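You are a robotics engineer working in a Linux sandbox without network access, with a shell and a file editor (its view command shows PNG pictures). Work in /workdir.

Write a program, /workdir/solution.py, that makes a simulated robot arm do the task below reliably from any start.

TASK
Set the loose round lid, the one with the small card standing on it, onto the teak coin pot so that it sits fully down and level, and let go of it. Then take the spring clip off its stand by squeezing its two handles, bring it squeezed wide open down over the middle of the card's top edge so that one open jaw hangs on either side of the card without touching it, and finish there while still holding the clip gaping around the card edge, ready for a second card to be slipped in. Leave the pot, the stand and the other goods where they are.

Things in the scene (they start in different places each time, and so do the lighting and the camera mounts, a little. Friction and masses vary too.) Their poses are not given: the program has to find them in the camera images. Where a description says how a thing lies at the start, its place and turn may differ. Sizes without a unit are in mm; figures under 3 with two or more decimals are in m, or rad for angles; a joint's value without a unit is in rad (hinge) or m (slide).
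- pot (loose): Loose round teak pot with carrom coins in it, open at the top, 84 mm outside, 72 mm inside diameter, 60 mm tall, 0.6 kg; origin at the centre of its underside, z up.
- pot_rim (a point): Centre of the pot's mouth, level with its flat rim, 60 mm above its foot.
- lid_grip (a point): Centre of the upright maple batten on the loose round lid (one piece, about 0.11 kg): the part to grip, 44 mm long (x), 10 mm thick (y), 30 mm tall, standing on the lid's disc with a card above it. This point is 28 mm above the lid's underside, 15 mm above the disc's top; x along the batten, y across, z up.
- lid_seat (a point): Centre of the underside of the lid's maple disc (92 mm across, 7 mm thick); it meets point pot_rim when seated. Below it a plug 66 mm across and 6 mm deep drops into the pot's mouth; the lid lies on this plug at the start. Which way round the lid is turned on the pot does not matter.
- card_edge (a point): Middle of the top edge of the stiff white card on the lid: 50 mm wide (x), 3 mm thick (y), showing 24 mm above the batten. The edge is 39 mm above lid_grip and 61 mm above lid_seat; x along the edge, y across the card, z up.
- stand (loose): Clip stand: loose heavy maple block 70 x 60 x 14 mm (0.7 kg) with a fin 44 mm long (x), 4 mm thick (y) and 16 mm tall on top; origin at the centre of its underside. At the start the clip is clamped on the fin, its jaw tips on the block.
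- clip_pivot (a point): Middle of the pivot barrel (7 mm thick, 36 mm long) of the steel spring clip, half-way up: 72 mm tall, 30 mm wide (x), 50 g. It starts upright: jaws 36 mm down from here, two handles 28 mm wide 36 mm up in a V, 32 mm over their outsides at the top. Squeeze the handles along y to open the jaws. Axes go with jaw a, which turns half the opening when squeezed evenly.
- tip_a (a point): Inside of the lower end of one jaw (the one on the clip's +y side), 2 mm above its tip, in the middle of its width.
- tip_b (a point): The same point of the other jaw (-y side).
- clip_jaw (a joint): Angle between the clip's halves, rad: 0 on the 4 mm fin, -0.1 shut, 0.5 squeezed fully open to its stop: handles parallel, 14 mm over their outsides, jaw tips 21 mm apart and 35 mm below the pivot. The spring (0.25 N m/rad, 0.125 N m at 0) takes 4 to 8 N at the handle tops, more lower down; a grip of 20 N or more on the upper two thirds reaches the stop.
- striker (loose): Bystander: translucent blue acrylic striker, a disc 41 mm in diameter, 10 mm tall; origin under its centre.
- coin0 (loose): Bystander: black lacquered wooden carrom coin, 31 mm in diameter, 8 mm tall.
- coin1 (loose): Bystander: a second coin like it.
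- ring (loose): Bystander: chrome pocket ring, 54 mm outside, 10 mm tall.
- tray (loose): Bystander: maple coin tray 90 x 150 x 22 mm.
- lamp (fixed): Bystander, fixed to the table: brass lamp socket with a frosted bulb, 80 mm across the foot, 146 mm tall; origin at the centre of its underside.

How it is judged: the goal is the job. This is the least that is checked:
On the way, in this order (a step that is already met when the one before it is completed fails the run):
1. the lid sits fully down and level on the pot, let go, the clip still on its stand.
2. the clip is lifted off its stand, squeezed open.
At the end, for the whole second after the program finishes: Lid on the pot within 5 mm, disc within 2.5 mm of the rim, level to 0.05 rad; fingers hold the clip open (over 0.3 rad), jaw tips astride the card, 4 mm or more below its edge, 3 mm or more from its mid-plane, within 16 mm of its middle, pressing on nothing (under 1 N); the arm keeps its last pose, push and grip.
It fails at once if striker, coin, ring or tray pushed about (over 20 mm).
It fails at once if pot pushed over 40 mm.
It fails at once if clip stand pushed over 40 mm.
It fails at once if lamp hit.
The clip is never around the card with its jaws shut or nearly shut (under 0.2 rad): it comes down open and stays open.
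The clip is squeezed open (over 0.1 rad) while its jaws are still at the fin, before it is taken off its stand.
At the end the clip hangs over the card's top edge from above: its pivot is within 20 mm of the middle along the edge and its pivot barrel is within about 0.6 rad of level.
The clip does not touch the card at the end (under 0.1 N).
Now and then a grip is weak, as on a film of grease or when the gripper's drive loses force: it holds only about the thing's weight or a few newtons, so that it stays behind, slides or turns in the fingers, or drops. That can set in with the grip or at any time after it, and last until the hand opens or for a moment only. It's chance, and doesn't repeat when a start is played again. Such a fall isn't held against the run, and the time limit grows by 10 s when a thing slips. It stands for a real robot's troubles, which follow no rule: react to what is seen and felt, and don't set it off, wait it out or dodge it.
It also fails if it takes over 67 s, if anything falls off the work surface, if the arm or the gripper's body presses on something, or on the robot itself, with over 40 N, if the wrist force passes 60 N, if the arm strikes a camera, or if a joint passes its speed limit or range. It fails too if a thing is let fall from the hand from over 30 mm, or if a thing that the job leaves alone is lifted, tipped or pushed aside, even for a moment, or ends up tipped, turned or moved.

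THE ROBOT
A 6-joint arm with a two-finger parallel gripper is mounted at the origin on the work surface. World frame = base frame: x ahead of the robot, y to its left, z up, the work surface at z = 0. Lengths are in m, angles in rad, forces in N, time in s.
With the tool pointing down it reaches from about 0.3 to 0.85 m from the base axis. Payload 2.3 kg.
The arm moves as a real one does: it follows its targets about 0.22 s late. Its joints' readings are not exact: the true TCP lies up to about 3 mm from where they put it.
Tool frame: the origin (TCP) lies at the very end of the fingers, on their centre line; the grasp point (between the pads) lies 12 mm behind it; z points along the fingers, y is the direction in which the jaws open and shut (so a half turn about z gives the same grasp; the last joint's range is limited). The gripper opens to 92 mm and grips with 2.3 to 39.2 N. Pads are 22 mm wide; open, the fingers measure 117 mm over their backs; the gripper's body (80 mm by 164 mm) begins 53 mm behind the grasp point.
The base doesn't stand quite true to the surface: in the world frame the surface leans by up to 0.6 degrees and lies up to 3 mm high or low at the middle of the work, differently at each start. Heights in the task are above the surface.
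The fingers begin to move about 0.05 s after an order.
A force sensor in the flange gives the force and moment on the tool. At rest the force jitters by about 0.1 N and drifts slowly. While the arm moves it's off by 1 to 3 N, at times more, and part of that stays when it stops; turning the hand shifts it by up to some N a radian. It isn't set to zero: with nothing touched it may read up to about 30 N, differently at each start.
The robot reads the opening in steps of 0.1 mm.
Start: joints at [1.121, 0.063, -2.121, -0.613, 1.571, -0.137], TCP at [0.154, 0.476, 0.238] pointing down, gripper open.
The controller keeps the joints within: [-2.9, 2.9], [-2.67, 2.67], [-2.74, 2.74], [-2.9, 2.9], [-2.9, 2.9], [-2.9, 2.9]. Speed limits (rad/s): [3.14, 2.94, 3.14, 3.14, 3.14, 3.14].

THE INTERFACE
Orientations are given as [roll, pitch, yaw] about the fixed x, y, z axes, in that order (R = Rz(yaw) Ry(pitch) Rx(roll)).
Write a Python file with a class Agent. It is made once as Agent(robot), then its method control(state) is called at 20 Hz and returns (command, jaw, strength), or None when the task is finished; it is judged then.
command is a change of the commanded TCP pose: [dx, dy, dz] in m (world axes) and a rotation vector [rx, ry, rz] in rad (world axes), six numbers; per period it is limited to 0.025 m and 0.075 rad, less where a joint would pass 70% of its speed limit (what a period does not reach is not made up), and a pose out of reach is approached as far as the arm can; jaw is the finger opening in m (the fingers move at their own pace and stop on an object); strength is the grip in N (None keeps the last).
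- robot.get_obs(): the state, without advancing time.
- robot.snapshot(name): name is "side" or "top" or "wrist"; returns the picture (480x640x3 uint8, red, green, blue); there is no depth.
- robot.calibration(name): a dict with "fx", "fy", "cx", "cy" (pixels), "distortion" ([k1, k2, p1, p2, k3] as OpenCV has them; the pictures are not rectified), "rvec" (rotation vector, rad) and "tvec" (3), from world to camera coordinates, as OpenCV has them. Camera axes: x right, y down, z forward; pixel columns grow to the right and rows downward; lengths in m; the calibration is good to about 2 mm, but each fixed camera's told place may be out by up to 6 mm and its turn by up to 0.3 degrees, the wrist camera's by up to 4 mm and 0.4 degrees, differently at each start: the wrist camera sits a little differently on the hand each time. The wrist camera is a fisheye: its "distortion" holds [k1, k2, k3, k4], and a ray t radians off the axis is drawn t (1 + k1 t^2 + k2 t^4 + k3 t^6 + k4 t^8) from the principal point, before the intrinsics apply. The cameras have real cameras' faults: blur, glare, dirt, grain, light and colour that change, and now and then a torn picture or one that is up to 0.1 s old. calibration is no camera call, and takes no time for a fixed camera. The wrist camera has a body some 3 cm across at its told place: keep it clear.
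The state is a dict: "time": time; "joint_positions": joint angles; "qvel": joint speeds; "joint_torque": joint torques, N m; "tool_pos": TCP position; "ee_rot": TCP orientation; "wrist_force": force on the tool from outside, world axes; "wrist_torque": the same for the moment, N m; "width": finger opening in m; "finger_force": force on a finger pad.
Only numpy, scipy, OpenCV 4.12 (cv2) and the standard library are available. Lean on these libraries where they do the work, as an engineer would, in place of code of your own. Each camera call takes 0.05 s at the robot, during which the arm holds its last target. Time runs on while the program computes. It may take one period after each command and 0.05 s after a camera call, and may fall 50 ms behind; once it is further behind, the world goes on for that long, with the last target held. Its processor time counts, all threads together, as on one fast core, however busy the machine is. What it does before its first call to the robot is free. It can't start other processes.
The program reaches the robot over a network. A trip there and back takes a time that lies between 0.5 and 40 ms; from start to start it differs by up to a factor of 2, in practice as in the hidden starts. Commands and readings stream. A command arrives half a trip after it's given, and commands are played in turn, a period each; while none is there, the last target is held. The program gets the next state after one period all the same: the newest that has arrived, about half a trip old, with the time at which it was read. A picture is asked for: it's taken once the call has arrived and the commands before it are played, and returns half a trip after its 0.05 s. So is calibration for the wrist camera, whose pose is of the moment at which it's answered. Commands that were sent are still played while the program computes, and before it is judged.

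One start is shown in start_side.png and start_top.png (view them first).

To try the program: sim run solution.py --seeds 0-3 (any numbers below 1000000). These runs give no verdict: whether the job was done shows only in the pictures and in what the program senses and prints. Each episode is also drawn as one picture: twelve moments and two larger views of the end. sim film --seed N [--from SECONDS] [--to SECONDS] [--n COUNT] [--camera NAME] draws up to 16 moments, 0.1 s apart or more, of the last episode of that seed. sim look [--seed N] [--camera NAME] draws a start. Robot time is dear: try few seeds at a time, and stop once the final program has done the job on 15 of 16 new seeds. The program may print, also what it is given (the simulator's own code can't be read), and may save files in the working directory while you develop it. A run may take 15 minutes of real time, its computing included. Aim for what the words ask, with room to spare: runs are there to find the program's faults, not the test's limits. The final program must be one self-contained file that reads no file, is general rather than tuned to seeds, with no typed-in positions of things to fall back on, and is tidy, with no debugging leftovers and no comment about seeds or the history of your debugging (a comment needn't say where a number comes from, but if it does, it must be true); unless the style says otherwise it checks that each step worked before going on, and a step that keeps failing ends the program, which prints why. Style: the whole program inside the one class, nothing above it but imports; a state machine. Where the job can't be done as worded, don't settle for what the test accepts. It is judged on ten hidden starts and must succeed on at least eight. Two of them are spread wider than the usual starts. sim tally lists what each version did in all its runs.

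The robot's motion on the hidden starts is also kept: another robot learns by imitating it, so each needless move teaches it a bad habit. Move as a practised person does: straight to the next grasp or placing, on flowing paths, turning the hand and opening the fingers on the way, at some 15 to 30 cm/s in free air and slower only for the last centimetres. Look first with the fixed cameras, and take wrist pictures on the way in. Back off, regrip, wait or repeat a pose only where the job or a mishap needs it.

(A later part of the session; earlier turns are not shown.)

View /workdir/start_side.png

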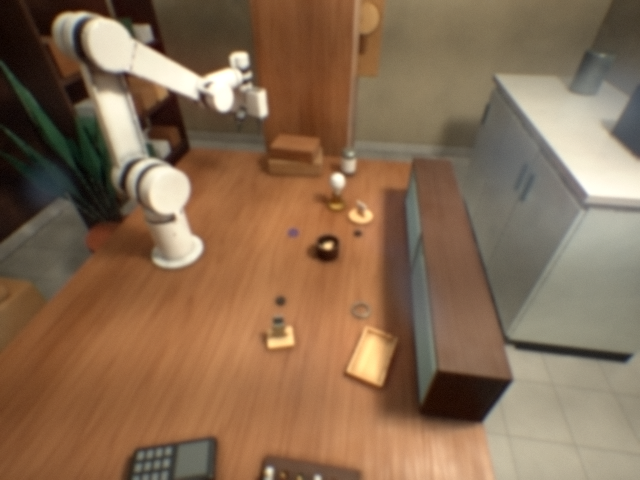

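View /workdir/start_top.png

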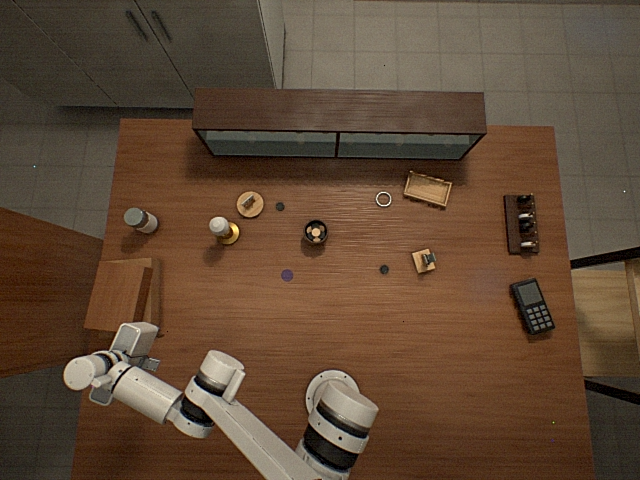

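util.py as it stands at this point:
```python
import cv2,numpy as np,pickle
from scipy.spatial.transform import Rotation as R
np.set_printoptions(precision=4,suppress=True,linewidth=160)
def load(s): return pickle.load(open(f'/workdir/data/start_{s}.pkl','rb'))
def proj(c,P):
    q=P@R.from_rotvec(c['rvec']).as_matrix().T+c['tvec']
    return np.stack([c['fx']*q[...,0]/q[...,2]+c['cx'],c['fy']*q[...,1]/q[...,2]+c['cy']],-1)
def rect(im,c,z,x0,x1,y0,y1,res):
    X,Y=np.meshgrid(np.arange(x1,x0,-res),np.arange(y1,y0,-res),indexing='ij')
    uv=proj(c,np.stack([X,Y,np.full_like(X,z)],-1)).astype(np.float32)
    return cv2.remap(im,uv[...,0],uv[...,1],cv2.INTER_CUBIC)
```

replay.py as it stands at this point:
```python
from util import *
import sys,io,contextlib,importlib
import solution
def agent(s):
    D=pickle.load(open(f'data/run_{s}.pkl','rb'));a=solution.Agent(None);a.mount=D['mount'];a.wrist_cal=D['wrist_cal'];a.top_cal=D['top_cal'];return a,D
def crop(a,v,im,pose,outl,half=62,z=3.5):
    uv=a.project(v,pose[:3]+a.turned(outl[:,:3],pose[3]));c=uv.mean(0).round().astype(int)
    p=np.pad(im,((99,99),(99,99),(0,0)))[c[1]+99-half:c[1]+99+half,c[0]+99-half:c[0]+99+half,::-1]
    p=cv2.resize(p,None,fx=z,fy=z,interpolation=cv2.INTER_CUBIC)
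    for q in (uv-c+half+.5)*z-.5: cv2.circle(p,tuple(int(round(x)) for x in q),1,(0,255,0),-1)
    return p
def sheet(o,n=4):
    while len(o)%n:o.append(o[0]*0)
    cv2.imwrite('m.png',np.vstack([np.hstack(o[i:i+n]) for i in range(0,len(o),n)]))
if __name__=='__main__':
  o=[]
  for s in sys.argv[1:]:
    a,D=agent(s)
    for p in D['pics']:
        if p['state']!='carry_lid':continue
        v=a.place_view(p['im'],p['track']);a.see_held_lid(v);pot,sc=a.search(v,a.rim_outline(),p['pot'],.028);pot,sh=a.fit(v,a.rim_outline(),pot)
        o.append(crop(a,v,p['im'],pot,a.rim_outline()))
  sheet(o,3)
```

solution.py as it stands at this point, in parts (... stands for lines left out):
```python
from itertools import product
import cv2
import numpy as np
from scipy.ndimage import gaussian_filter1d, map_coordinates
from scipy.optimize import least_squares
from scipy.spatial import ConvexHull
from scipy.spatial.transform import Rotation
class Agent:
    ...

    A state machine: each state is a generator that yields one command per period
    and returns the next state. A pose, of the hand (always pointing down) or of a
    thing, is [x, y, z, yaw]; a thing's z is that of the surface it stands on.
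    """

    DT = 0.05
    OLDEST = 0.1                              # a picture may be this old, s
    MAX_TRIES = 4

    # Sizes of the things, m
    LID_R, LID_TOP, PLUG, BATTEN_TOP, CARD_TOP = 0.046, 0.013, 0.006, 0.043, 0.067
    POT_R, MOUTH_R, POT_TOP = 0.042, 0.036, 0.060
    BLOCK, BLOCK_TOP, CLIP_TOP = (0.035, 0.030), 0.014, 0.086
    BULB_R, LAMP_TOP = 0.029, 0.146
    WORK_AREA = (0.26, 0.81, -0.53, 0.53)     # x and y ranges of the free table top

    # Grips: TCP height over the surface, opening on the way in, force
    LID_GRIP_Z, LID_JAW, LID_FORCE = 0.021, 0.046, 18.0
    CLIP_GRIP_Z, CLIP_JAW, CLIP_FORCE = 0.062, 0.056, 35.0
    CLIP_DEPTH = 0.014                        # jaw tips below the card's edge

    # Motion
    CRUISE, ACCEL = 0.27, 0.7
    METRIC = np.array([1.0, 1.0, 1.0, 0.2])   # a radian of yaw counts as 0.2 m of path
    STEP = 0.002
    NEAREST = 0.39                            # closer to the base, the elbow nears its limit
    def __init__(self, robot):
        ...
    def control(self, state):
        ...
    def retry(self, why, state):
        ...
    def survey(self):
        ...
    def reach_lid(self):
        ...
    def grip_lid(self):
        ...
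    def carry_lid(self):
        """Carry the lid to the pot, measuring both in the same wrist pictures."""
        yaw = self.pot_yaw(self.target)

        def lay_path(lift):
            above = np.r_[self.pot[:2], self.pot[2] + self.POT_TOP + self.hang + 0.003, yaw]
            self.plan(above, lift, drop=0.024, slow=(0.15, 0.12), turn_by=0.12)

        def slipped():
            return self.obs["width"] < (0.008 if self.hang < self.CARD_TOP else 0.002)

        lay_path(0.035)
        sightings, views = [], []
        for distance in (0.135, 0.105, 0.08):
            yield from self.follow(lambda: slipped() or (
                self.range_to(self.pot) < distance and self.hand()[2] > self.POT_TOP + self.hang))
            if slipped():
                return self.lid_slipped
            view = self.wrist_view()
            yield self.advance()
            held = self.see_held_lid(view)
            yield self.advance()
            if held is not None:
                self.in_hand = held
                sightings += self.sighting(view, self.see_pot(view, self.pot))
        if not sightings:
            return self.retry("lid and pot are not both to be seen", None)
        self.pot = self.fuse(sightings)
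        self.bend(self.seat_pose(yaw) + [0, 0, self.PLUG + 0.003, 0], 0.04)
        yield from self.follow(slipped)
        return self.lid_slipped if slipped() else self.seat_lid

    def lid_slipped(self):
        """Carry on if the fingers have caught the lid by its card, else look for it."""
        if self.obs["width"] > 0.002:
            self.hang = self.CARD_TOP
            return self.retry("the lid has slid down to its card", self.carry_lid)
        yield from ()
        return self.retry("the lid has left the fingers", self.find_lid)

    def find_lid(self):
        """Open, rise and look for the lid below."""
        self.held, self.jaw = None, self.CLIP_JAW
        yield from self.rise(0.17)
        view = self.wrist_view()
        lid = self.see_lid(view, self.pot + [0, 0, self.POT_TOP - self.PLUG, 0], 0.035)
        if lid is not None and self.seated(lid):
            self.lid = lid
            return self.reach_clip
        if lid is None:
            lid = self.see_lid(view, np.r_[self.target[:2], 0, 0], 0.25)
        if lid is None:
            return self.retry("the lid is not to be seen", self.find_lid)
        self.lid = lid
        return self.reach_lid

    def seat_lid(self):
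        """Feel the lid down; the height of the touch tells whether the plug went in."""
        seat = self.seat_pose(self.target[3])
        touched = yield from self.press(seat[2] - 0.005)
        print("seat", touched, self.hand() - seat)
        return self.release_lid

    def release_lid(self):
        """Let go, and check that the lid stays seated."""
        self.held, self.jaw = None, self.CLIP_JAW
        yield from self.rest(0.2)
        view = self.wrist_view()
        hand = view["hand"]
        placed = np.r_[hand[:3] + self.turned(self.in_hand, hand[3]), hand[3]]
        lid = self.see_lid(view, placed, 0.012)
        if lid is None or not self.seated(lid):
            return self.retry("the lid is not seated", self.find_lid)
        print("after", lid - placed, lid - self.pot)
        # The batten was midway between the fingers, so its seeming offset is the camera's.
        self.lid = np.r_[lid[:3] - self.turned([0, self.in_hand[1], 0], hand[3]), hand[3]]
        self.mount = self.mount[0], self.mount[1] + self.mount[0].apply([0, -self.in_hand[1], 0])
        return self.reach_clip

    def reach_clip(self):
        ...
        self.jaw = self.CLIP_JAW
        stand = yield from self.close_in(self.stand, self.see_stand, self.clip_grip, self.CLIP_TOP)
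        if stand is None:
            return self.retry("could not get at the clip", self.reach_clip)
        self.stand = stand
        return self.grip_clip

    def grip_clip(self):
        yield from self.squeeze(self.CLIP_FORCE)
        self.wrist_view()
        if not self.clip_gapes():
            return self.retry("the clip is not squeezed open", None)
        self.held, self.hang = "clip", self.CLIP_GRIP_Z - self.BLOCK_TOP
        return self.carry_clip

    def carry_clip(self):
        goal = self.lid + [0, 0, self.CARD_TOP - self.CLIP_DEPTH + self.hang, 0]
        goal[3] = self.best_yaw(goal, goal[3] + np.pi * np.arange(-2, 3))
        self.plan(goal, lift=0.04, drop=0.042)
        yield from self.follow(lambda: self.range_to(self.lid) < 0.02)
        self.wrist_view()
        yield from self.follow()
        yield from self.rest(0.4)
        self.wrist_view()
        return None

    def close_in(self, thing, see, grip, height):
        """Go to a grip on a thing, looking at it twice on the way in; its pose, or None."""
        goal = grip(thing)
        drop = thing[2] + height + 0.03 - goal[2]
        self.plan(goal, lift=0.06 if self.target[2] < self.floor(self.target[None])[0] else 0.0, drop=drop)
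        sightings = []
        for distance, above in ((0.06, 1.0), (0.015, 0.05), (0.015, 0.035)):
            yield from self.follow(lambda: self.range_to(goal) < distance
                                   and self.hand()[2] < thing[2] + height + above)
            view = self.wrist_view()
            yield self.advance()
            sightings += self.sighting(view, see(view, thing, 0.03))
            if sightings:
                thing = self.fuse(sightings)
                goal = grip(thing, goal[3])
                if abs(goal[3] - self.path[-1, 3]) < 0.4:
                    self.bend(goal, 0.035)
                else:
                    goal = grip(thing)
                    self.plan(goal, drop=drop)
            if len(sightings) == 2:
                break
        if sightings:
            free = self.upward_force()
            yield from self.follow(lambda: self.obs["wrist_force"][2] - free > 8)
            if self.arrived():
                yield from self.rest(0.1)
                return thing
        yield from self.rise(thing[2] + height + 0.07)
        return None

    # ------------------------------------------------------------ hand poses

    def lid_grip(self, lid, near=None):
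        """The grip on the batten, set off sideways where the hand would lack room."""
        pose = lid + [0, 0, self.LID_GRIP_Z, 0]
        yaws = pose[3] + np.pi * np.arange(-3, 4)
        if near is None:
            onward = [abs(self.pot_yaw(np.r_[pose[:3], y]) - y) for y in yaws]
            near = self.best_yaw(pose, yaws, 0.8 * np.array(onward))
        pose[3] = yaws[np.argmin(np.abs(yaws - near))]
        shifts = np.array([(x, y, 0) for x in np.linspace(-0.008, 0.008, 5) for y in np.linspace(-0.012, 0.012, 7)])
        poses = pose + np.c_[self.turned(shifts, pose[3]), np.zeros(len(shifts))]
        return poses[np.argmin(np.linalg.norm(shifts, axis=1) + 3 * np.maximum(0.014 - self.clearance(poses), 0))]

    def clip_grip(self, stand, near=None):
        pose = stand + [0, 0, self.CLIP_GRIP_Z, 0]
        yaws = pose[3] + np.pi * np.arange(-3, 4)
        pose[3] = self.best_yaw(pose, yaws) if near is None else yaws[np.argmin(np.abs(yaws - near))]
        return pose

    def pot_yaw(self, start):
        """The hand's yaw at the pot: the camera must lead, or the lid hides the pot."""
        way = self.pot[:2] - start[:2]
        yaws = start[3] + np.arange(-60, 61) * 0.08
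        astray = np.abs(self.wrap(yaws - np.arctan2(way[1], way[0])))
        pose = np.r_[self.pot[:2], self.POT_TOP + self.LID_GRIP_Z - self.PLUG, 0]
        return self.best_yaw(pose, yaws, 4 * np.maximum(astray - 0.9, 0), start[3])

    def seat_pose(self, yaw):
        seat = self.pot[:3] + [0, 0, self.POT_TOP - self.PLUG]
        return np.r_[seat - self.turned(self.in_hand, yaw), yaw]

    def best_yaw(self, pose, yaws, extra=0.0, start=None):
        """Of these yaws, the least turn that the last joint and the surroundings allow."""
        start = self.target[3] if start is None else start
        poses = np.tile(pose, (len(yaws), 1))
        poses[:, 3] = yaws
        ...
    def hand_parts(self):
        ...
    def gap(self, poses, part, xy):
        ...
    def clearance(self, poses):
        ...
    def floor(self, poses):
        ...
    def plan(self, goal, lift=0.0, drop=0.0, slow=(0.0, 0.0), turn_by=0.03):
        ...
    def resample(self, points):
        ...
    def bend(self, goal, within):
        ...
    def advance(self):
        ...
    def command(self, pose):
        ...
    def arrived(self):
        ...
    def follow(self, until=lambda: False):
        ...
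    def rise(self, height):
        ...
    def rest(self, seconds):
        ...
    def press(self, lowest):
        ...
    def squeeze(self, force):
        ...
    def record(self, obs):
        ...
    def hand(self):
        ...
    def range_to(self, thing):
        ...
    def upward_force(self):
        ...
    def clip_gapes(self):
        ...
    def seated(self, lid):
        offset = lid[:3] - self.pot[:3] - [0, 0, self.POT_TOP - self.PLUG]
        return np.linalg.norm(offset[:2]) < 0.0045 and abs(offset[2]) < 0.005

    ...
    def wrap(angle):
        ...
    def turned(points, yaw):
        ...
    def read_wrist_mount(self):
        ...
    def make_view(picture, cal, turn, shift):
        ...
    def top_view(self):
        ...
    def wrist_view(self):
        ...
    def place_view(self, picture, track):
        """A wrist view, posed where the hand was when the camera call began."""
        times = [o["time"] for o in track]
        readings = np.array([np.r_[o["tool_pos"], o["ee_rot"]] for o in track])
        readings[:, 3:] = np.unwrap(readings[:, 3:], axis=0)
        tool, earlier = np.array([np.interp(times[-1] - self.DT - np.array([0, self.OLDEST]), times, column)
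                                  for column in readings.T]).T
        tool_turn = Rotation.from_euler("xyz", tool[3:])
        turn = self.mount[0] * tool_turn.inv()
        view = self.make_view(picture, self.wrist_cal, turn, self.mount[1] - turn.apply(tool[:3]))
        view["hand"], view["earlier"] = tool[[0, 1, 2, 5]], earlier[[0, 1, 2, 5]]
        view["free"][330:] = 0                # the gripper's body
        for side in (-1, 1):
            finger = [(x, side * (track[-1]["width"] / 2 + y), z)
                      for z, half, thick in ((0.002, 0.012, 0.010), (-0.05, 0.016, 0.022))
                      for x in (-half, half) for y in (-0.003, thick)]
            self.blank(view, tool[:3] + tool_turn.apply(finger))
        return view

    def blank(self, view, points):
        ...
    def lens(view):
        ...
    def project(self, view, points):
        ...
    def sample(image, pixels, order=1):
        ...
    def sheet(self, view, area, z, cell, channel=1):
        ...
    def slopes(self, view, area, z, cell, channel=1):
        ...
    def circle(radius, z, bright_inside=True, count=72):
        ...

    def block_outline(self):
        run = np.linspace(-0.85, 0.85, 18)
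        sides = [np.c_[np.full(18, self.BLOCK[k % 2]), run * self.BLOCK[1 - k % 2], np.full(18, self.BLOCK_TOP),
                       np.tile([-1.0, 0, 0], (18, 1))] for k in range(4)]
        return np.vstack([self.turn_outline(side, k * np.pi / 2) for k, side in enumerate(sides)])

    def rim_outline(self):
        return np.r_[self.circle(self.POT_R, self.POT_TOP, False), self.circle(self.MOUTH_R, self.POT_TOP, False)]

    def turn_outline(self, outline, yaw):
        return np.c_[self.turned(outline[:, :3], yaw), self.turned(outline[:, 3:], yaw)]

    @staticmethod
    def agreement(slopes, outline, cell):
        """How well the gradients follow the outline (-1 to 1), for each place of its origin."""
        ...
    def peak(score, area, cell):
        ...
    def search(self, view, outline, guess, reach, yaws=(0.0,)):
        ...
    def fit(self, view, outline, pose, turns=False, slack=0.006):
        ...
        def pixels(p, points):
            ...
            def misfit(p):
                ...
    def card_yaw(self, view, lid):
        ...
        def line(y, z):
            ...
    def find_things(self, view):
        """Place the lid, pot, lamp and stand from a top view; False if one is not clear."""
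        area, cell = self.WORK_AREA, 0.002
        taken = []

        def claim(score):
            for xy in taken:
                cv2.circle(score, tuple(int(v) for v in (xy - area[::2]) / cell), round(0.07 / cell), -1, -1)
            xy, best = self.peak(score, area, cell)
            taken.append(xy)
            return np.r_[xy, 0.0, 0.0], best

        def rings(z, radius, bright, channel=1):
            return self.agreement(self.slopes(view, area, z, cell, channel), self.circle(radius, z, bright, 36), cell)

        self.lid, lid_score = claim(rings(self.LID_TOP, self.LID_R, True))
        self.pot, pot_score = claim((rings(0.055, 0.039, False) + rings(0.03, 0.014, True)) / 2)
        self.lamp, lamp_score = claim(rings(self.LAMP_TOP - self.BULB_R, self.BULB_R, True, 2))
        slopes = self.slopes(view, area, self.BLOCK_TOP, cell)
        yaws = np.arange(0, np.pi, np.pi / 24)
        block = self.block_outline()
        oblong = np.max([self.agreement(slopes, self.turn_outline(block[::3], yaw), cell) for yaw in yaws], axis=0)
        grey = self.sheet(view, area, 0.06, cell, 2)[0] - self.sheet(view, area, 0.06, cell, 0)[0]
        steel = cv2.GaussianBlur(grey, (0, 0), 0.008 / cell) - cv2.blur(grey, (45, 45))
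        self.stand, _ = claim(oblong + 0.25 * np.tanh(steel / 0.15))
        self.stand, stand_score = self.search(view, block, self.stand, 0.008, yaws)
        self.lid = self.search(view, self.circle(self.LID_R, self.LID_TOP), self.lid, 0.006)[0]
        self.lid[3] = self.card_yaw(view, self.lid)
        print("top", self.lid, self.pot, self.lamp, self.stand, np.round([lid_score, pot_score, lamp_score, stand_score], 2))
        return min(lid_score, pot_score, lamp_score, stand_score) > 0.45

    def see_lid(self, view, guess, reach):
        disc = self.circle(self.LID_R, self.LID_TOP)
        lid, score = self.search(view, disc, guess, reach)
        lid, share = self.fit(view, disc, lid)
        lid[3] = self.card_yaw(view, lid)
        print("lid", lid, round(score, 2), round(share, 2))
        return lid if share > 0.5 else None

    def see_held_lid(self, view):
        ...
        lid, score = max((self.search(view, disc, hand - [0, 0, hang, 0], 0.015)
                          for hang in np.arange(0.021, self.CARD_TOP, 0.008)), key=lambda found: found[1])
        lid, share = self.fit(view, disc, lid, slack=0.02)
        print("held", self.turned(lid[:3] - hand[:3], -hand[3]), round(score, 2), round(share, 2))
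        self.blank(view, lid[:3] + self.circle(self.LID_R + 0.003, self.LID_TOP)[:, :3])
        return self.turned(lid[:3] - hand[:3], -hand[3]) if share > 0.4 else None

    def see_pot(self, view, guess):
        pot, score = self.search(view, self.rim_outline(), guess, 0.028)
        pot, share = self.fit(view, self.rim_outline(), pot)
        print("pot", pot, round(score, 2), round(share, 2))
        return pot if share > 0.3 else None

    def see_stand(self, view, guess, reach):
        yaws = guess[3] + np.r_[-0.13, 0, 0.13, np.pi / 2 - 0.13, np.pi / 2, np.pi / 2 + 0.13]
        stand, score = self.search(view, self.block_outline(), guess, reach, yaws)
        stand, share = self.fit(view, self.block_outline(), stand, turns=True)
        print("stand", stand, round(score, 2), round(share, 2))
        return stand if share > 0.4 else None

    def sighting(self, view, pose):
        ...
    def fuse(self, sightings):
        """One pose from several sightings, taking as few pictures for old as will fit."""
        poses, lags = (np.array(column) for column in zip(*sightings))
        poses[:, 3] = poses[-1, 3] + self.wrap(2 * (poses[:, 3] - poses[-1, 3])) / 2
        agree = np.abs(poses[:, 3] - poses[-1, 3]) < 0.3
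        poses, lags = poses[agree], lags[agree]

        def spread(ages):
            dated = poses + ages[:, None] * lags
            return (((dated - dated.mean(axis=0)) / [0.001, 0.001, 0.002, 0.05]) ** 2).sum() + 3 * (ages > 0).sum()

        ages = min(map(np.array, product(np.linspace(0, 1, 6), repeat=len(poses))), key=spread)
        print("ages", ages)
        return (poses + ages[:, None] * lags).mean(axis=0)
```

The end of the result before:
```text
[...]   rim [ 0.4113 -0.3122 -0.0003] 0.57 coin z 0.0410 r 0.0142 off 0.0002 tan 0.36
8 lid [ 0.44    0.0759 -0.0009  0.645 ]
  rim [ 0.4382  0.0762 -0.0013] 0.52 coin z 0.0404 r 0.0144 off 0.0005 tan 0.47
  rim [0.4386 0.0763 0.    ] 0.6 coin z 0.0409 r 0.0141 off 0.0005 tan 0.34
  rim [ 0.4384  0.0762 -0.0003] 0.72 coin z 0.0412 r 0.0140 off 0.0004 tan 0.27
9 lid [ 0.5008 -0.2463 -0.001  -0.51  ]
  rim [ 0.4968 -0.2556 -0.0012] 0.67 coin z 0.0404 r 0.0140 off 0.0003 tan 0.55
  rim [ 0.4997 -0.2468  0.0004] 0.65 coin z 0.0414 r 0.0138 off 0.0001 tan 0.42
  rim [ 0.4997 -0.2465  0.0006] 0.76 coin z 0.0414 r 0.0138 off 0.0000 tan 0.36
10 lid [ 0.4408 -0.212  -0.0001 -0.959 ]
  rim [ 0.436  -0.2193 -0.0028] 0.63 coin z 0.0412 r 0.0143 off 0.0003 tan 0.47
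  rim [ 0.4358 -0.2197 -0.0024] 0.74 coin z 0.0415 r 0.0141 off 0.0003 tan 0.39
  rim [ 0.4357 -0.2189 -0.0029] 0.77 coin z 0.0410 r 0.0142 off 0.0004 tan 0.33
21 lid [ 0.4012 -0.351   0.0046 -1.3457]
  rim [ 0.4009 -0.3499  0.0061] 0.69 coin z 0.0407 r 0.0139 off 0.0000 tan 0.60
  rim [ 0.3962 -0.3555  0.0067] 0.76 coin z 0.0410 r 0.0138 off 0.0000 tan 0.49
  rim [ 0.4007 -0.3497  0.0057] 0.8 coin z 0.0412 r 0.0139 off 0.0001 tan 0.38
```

```bash
cd /workdir; cat > lidview.py <<'E'
from replay import *
o=[]
for s in sys.argv[1:]:
    a,D=agent(s)
    for p in D['pics']:
        v=a.place_view(p['im'],p['track']);im=p['im'].copy();g=130/im[150:330,200:440].mean();im=np.clip(im*g,0,255).astype(np.uint8)
        if p['state']=='reach_lid':
            x=a.see_lid(v,p['lid'],.03)
            if x is None:x=p['lid']
            ol=np.r_[a.circle(.046,.013)[:,:3],[[t,0,.067] for t in np.linspace(-.025,.025,8)]]
        elif p['state']=='reach_clip':
            x=a.see_stand(v,p['stand'],.03);ol=a.block_outline()
            if x is None:x=p['stand']
        else: continue
        o.append(crop(a,v,im,x,ol,70,3))
sheet(o,4)
E
python3 lidview.py 8 9 10 21 >/dev/null; cat > plot.py <<'E'
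from util import *
import sys
o=[]
for s in sys.argv[1:]:
    L=pickle.load(open(f'data/run_{s}.pkl','rb'))['log'];t=np.array([l[0]['time'] for l in L]);p=np.array([l[0]['tool_pos'] for l in L]);w=np.array([l[0]['width'] for l in L]);y=np.unwrap([l[0]['ee_rot'][2] for l in L])
    F=np.array([l[0]['wrist_force'] for l in L]);k=np.r_[True,np.diff(t)>0];t,p,w,y,F=t[k],p[k],w[k],y[k],F[k]
    v=np.linalg.norm(np.gradient(p,t,axis=0),axis=1);im=np.full((330,1700,3),255,np.uint8);sx=1700/max(22,t[-1])
    for g in range(0,4): cv2.line(im,(0,320-g*100),(1700,320-g*100),(200,200,200))
    for g in range(int(t[-1])+1): cv2.line(im,(int(g*sx),0),(int(g*sx),330),(225,225,225));cv2.putText(im,str(g),(int(g*sx),12),0,.4,0)
    for c,col in ((v,(0,0,255)),(p[:,2],(255,0,0)),(w,(0,160,0)),(np.abs(np.gradient(y,t))*.1,(200,0,200)),(.2+(F[:,2]-F[0,2])*.005,(0,160,200))): cv2.polylines(im,[np.c_[t*sx,320-c*1000].astype(np.int32)],False,col,1,cv2.LINE_AA)
    o.append(im)
cv2.imwrite('p.png',np.vstack(o))
E
python3 plot.py 8 9 10 21
```

View /workdir/m.png

View /workdir/p.png

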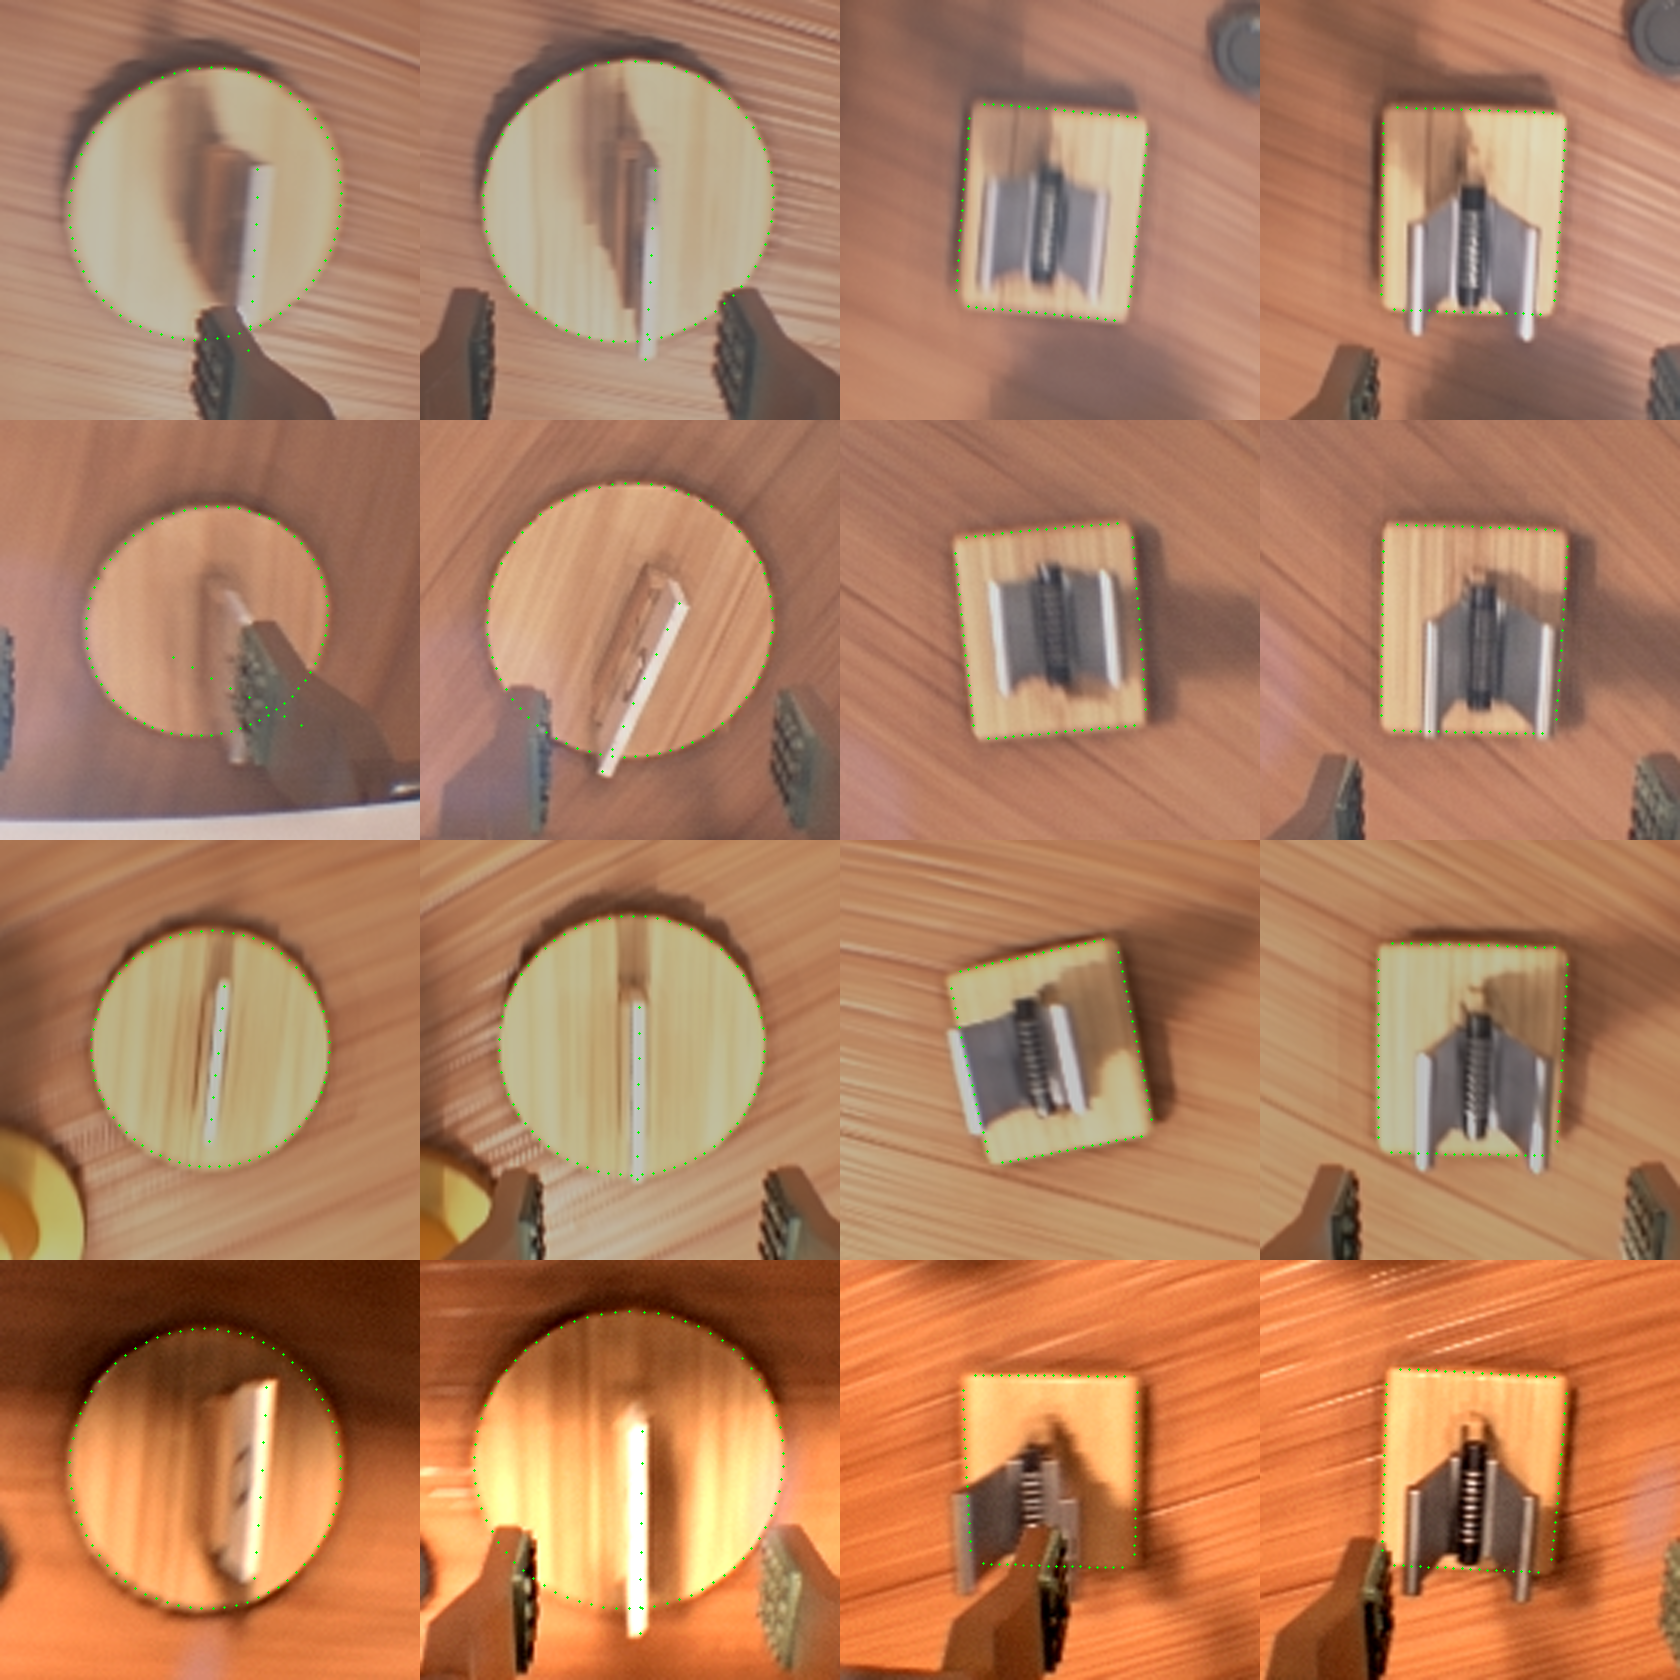

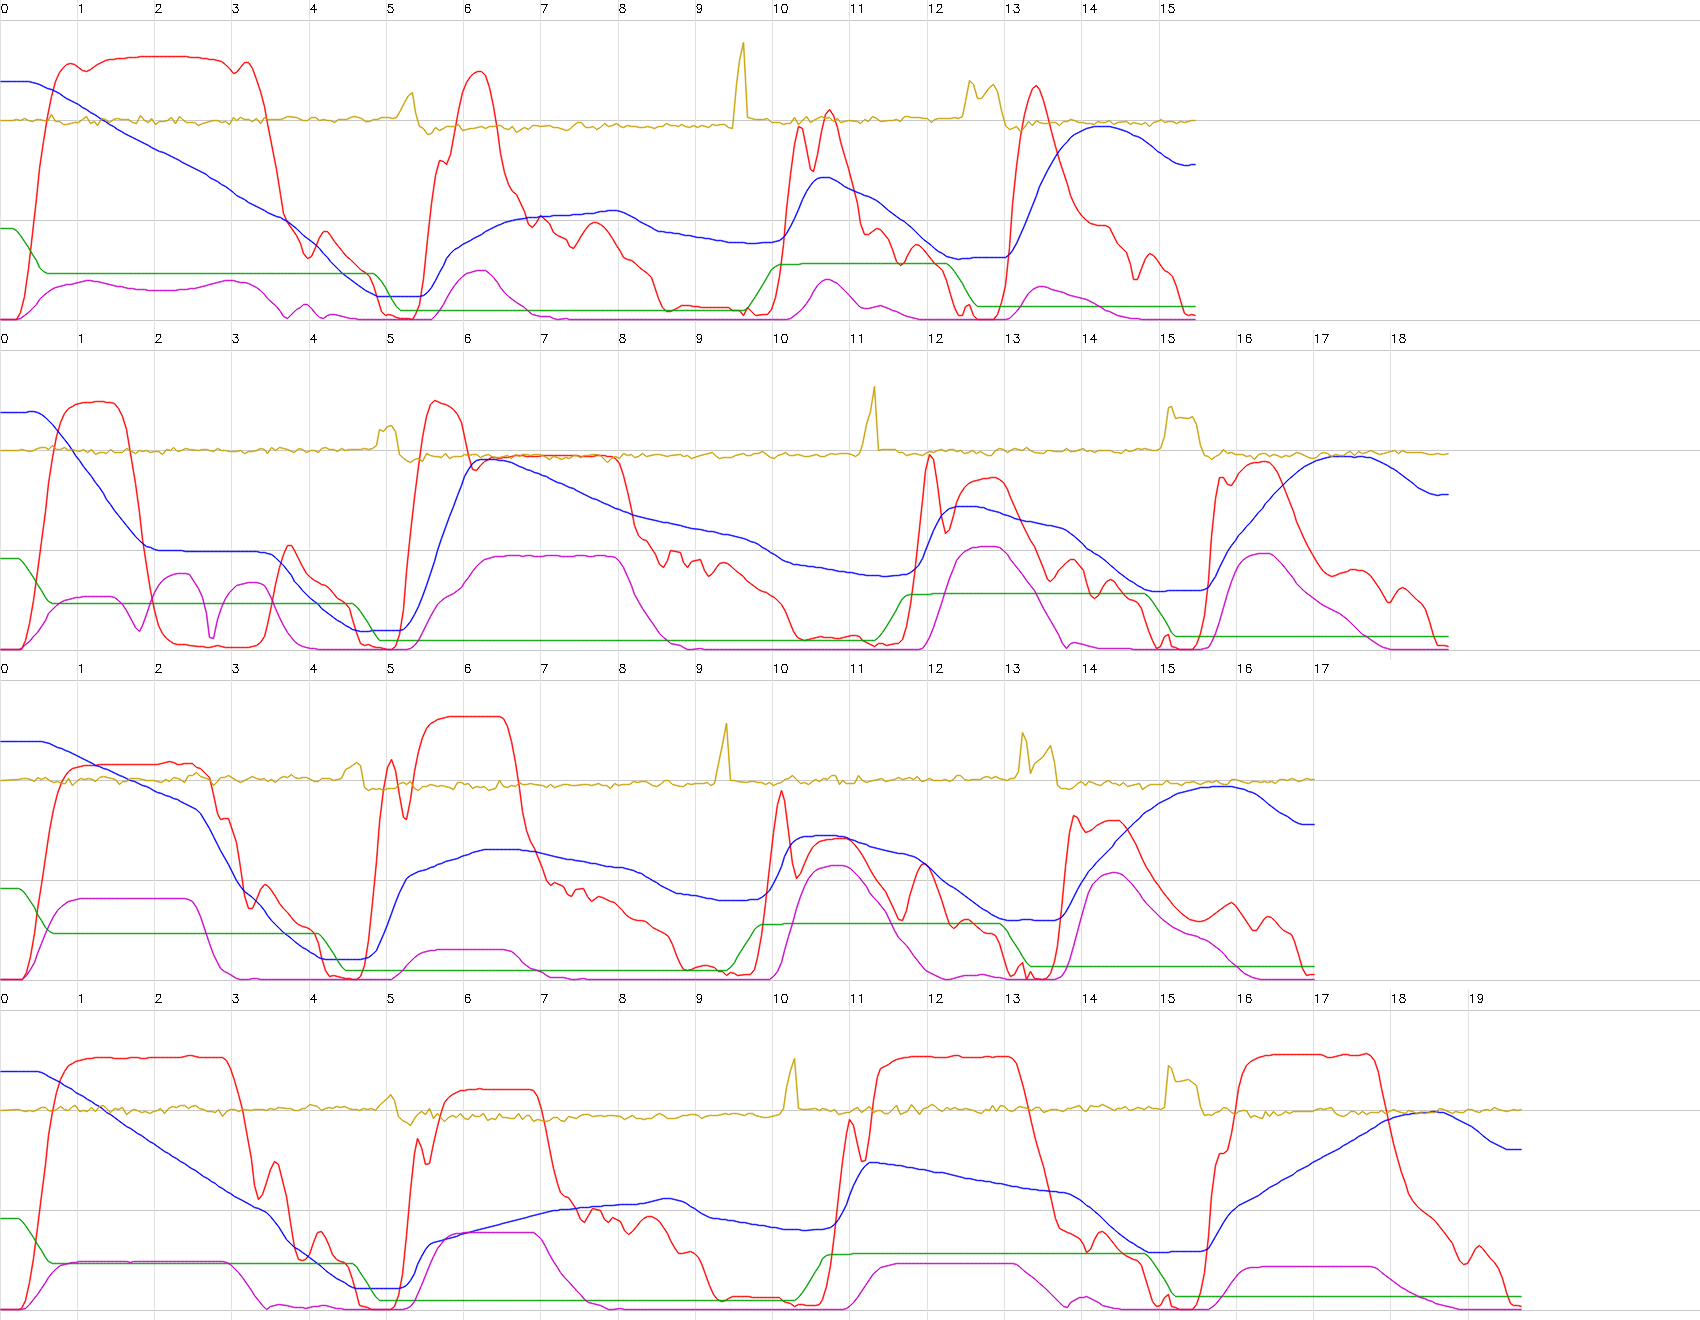

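```bash
cd /workdir; cat > clipview.py <<'E'
from replay import *
o=[]
for s in sys.argv[1:]:
    a,D=agent(s)
    for p in [p for p in D['pics'] if p['state'] in('grip_clip','carry_clip','lower_clip')][-3:]:
        v=a.place_view(p['im'],p['track']);im=p['im'].copy();g=130/im[150:330,200:440].mean();im=np.clip(im*g,0,255).astype(np.uint8)
        ol=np.array([[.018,0,-.012],[-.018,0,-.012],[.015,.0105,-.047],[.015,-.0105,-.047],[.014,.006,.024],[.014,-.006,.024]])
        o.append(crop(a,v,im,v['hand'],ol,50,3))
sheet(o,6)
E
python3 clipview.py 0 8 9 10 21
```

View /workdir/m.png

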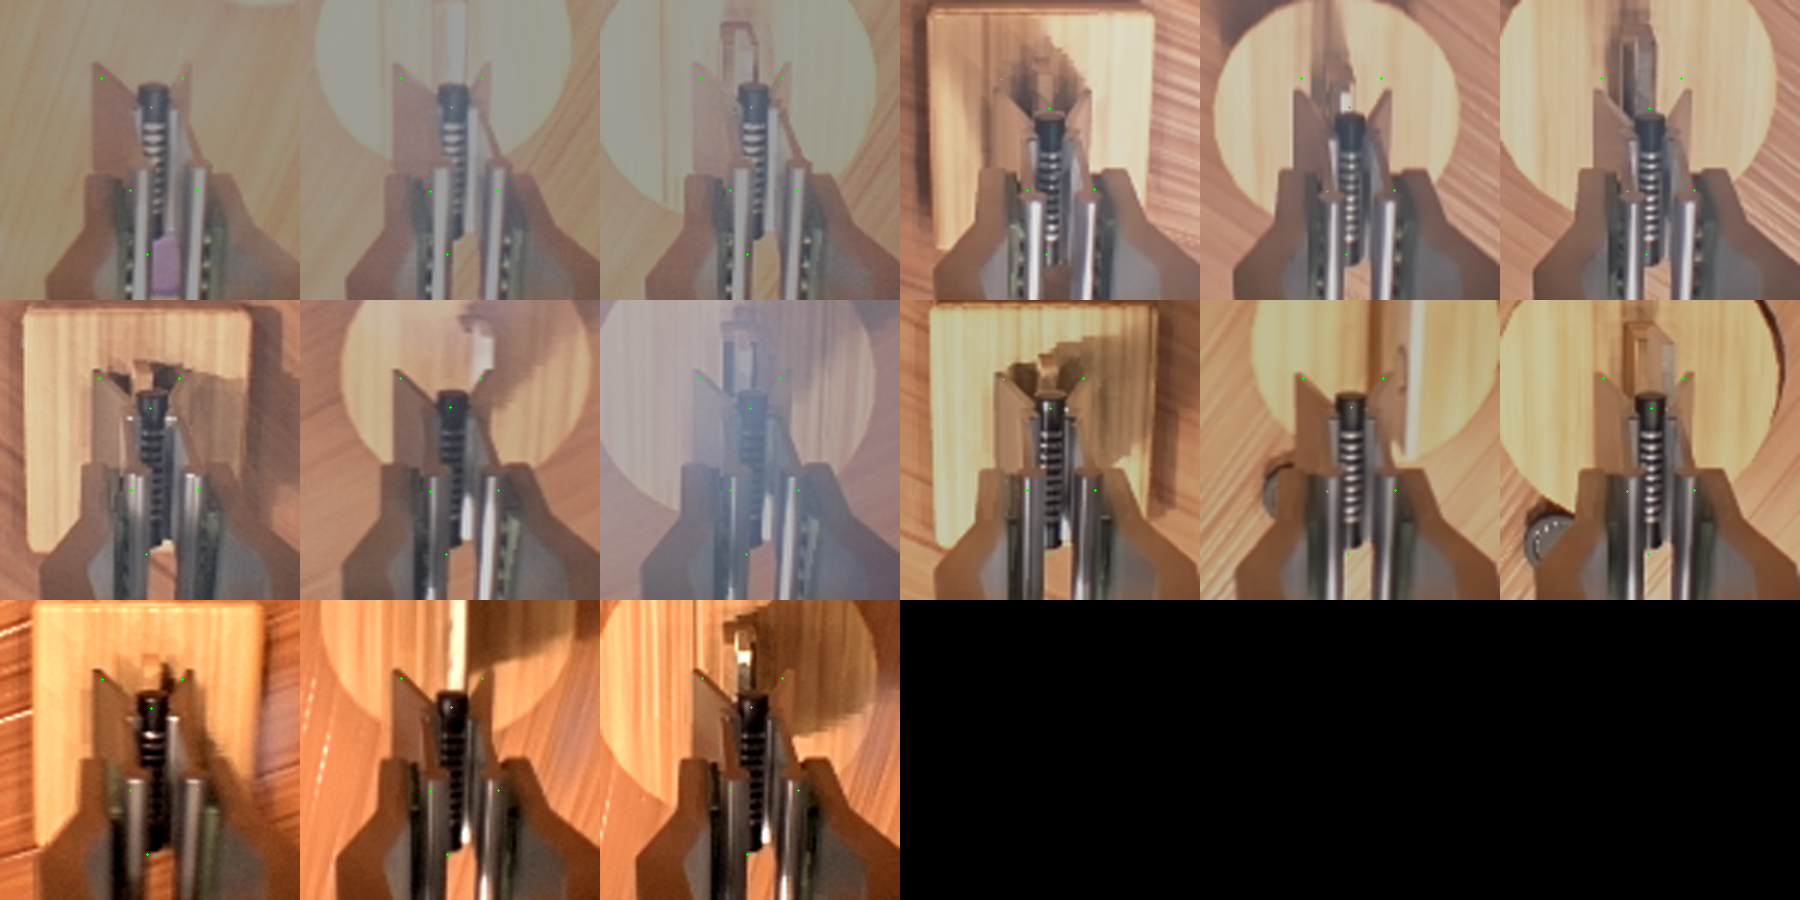

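```bash
cd /workdir; python3 - <<'E'
s=open('solution.py').read()
def rep(a,b):
    global s
    assert s.count(a)==1,(s.count(a),a)
    s=s.replace(a,b)
def between(a,b,new):
    global s
    i=s.index(a);j=s.index(b,i);s=s[:i]+new+s[j:]
between("    # Sizes of the things","    BULB_R,",'''    # Sizes of the things, m; those of rounded edges are as the edges show in pictures
    LID_R, LID_TOP, PLUG, CARD_TOP = 0.046, 0.013, 0.006, 0.067
    POT_R, MOUTH_R, POT_TOP = 0.0418, 0.0368, 0.060
    COIN_R, COIN_TOP = 0.014, 0.041           # the pale coin on top, in the middle of the pot
    BLOCK, BLOCK_TOP, PIVOT, CLIP_TOP = (0.0346, 0.0296), 0.014, 0.050, 0.086
''')
between("    def rim_outline(","    def turn_outline",'')
between("    def see_pot(","    def see_stand",'''    def see_pot(self, view, guess):
        rim = np.r_[self.circle(self.POT_R, self.POT_TOP, False), self.circle(self.MOUTH_R, self.POT_TOP, False)]
        coin = self.circle(self.COIN_R, self.COIN_TOP)
        pot, score = self.search(view, coin, guess, 0.03)
        pot, share = self.fit(view, np.r_[rim, coin], pot)
        print("pot", pot, round(score, 2), round(share, 2))
        return pot if score > 0.6 and share > 0.45 else None

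''')
rep("rings(0.03, 0.014, True)","rings(self.COIN_TOP, self.COIN_R, True)")
rep("times[-1] - self.DT - np.array([0, self.OLDEST])","times[-1] - self.SHUTTER - np.array([0, self.OLDEST])")
rep('''    OLDEST = 0.1                              # a picture may be this old, s
''','''    SHUTTER, OLDEST = 0.053, 0.1              # a picture's age when its call ends, and how much older it may be
''')
between("        def spread(ages)","        print(\"ages\"",'''        ages = np.array(list(product(np.linspace(0, 1, 11), repeat=len(poses))))
        dated = poses + ages[..., None] * lags
        spread = ((dated - dated.mean(axis=1, keepdims=True)) / [0.001, 0.001, 0.002, 0.05]) ** 2
        best = np.argmin(spread.sum(axis=(1, 2)) + 3 * (ages > 0).sum(axis=1))
''')
rep('''print("ages", ages)
        return (poses + ages[:, None] * lags).mean(axis=0)''','''print("ages", ages[best])
        return dated[best].mean(axis=0)

    def barrel_end(self, view):
        """The picture row of the near end of the held clip's dark pivot barrel."""
        end = view["hand"][:3] + self.turned([0.018, 0, self.PIVOT - self.CLIP_GRIP_Z], view["hand"][3])
        column, row = self.project(view, end[None])[0].round().astype(int)
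        red = view["log"][row - 34:row + 26, column - 2:column + 3, 0].mean(axis=1)
        fall = np.convolve(red, np.r_[np.full(6, -1 / 6), np.full(3, 1 / 3)], "valid")
        dark = np.convolve(red, np.r_[np.full(6, 1 / 6), np.zeros(3)], "valid")
        return row + np.argmax(fall - 0.5 * dark)''')
rep('''        lid[3] = self.card_yaw(view, lid)
        print("lid"''','''        edge = lid[:3] + self.circle(0.012, self.CARD_TOP, count=12)[:, :3]
        hidden = self.sample(view["free"], self.project(view, edge), 0).mean() < 0.8
        lid[3] = guess[3] if hidden else self.card_yaw(view, lid)
        print("lid"''')
rep("astray - 0.9, 0)","astray - 0.7, 0)")
rep("for distance in (0.135, 0.105, 0.08):","for distance in (0.125, 0.098, 0.075):")
rep('''        yaw = self.pot_yaw(self.target)

''','''        if self.range_to(self.pot) < 0.08:
            return self.back_off_pot
        yaw = self.pot_yaw(self.target)

''')
rep('''            return self.retry("lid and pot are not both to be seen", None)''','''            return self.retry("lid and pot are not both to be seen", self.back_off_pot)''')
rep('''    def lid_slipped(self):''','''    def back_off_pot(self):
        """Draw the lid back until it no longer hides the pot."""
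        yaw = self.target[3]
        goal = np.r_[self.pot[:3] + self.turned([-0.1, 0, self.POT_TOP + self.hang + 0.03], yaw), yaw]
        goal[:2] *= max(self.NEAREST / np.linalg.norm(goal[:2]), 1)
        goal[2] = max(goal[2], self.floor(goal[None])[0])
        self.plan(goal, lift=0.025)
        yield from self.follow()
        yield from self.rest(0.2)
        return self.carry_lid

    def lid_slipped(self):''')
rep("if self.range_to(self.pot) < 0.08:","if self.range_to(self.pot) < 0.05:")
rep('''        print("seat", touched, self.hand() - seat)
''','''        print("seat", touched, self.hand() - seat)
        if touched and self.hand()[2] > seat[2] + 0.0035:
            return self.retry("the plug has met the rim", self.back_off_pot) or self.release_lid
''')
rep("return np.linalg.norm(offset[:2]) < 0.0045 and abs(offset[2]) < 0.005","return np.linalg.norm(offset[:2]) < 0.004 and -0.006 < offset[2] < 0.0035")
between("    def grip_clip(","    def close_in(",'''    def grip_clip(self):
        """Squeeze the handles to their stop."""
        yield from self.squeeze(self.CLIP_FORCE)
        if self.clip_gapes():
            self.held, self.hang = "clip", self.CLIP_GRIP_Z - self.BLOCK_TOP
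            self.barrel_row = self.barrel_end(self.wrist_view())
            return self.carry_clip
        if self.obs["width"] < 0.011:
            return self.retry("the handles are not between the fingers", self.find_clip)
        return self.retry("the clip does not open", self.regrip_clip)

    def regrip_clip(self):
        """Let go of the standing clip, to take it afresh at the right height."""
        self.held, self.jaw = None, 0.042
        yield from self.rest(0.4)
        self.plan(np.r_[self.target[:2], self.stand[2] + self.CLIP_GRIP_Z, self.target[3]])
        yield from self.follow()
        yield from self.rest(0.1)
        return self.grip_clip

    def carry_clip(self):
        """Bring the gaping clip down over the card, if it still sits in the fingers as it did."""
        goal = self.lid + [0, 0, self.CARD_TOP - self.CLIP_DEPTH + self.hang, 0]
        goal[3] = self.best_yaw(goal, goal[3] + np.pi * np.arange(-3, 4))
        self.plan(goal, lift=0.04, drop=0.044)
        yield from self.follow(lambda: not self.clip_gapes() or self.range_to(goal) < 0.035)
        if not self.clip_gapes():
            return self.clip_slipped
        shift = self.barrel_end(self.wrist_view()) - self.barrel_row
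        print("barrel", shift)
        if abs(shift) > 3:
            return self.retry("the clip has moved in the fingers", self.put_clip_back)
        return self.lower_clip

    def lower_clip(self):
        """End astride the card, with the clip open and nothing pressing on it."""
        yield from self.follow(lambda: not self.clip_gapes() or self.target[2] < self.path[-1, 2] + 0.025)
        free = self.upward_force()

        def upset():
            return not self.clip_gapes() or self.obs["wrist_force"][2] - free > 3

        yield from self.follow(upset)
        for _ in range(7):
            if upset():
                return self.clip_slipped
            yield np.zeros(6)
        print("barrel", self.barrel_end(self.wrist_view()) - self.barrel_row, self.upward_force() - free)
        return None

    def clip_slipped(self):
        """Get clear of the fin or the card, then feel whether the clip has come along."""
        self.strength = self.FULL_FORCE
        below = self.lid[2] + self.CARD_TOP if self.range_to(self.lid) < 0.06 else self.stand[2] + 0.03
        yield from self.rise(below + self.hang + 0.025)
        if self.obs["width"] < 0.011:
            return self.retry("the clip has left the fingers", self.find_clip)
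        return self.retry("the grip on the clip has given", self.put_clip_back)

    def put_clip_back(self):
        """Stand the clip on its block: over the fin if its jaws are open, else beside it."""
        gaping = self.clip_gapes()
        goal = self.clip_grip(self.stand)
        goal[:3] += self.turned([0, 0 if gaping else 0.017, 0.022], goal[3])
        self.plan(goal, lift=0.01, drop=0.03)
        yield from self.follow(lambda: self.obs["width"] < 0.011 or gaping and not self.clip_gapes())
        if not self.arrived():
            return self.clip_slipped
        yield from self.press(goal[2] - 0.027)
        return self.regrip_clip

    def find_clip(self):
        """Open, rise and look whether the clip is on its stand."""
        self.held, self.jaw = None, self.CLIP_JAW
        yield from self.rise(0.15)
        self.wrist_view()
        if self.range_to(self.stand) > 0.06:
            print("the clip has fallen")
            return None
        return self.reach_clip

''')
rep("    CLIP_DEPTH =","    FULL_FORCE = 39.0\n    CLIP_DEPTH =")
open('solution.py','w').write(s)
E
python3 - <<'E'
from replay import *
for s in (0,8,9,10,21):
    a,D=agent(s)
    print([int(a.barrel_end(a.place_view(p['im'],p['track']))) for p in D['pics'] if p['state'] in('grip_clip','carry_clip')])
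    S=[]
    for p in D['pics']:
        if p['state']=='carry_lid':
            v=a.place_view(p['im'],p['track']);a.see_held_lid(v);S+=a.sighting(v,a.see_pot(v,p['pot']))
    print(a.fuse(S),D['pics'][-1]['lid']-[0,0,.054,0])
E
```

```text
[276, 274, 274, 274]
held [-0.0111 -0.0009 -0.0247] 0.45 0.98
pot [ 0.4117 -0.3118 -0.0005  0.    ] 0.89 0.64
held [-0.011  -0.0009 -0.0246] 0.42 0.91
pot [ 0.4116 -0.3121 -0.      0.    ] 0.89 0.71
held [-0.0109 -0.0009 -0.0245] 0.44 0.93
pot [ 0.4114 -0.3118 -0.0001 -0.    ] 0.92 0.73
ages [0. 0. 0.]
[ 0.4116 -0.3119 -0.0002  0.    ] [ 0.4133 -0.3117  0.0002 -1.0516]
[286, 284, 285]
held [-0.0006 -0.0001 -0.0242] 0.57 0.96
pot [ 0.4379  0.0759 -0.0017  0.    ] 0.94 0.57
held [-0.0006 -0.0001 -0.0241] 0.56 0.98
pot [ 0.4383  0.0758 -0.0002  0.    ] 0.97 0.79
held [-0.0005  0.     -0.0241] 0.58 1.0
pot [ 0.4382  0.0758 -0.0006  0.    ] 0.96 0.81
ages [0. 0. 0.]
[ 0.4381  0.0758 -0.0008  0.    ] [ 0.44    0.0759 -0.0009  0.645 ]
[283, 276, 277]
held [-0.0012  0.0001 -0.0214] 0.42 0.85
pot [ 0.4968 -0.2551 -0.0013  0.    ] 0.97 0.79
held [-0.0011  0.0001 -0.0213] 0.5 0.91
pot [ 0.4995 -0.2467  0.      0.    ] 0.95 0.76
held [-0.0009 -0.     -0.0208] 0.56 0.96
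pot [ 0.4995 -0.2464  0.0001  0.    ] 0.94 0.88
ages [0.8 0.  0. ]
[ 0.4995 -0.2464  0.0001  0.0107] [ 0.5008 -0.2463 -0.001  -0.51  ]
[284, 277, 277]
held [-0.01    0.0001 -0.0227] 0.49 0.93
pot [ 0.4361 -0.2188 -0.0025 -0.    ] 0.88 0.73
held [-0.0102  0.0001 -0.0231] 0.44 0.93
pot [ 0.4358 -0.2193 -0.0023  0.    ] 0.85 0.81
held [-0.0101  0.     -0.0233] 0.43 0.89
pot [ 0.4359 -0.2183 -0.0023  0.    ] 0.84 0.86
ages [0. 0. 0.]
[ 0.4359 -0.2188 -0.0024  0.    ] [ 0.4408 -0.212  -0.0001 -0.959 ]
[293, 284, 284]
held [ 0.0031  0.0001 -0.0226] 0.4 0.83
pot [ 0.4012 -0.3496  0.006   0.    ] 0.92 0.81
held [ 0.0031 -0.0001 -0.0224] 0.34 0.74
pot [ 0.3963 -0.3553  0.0064  0.    ] 0.92 0.84
held [ 0.0031 -0.     -0.022 ] 0.36 0.7
pot [ 0.4007 -0.3495  0.0054 -0.    ] 0.95 0.87
ages [0.  0.8 0. ]
[ 0.401  -0.3496  0.0058  0.002 ] [ 0.4012 -0.351   0.0046 -1.3457]
```

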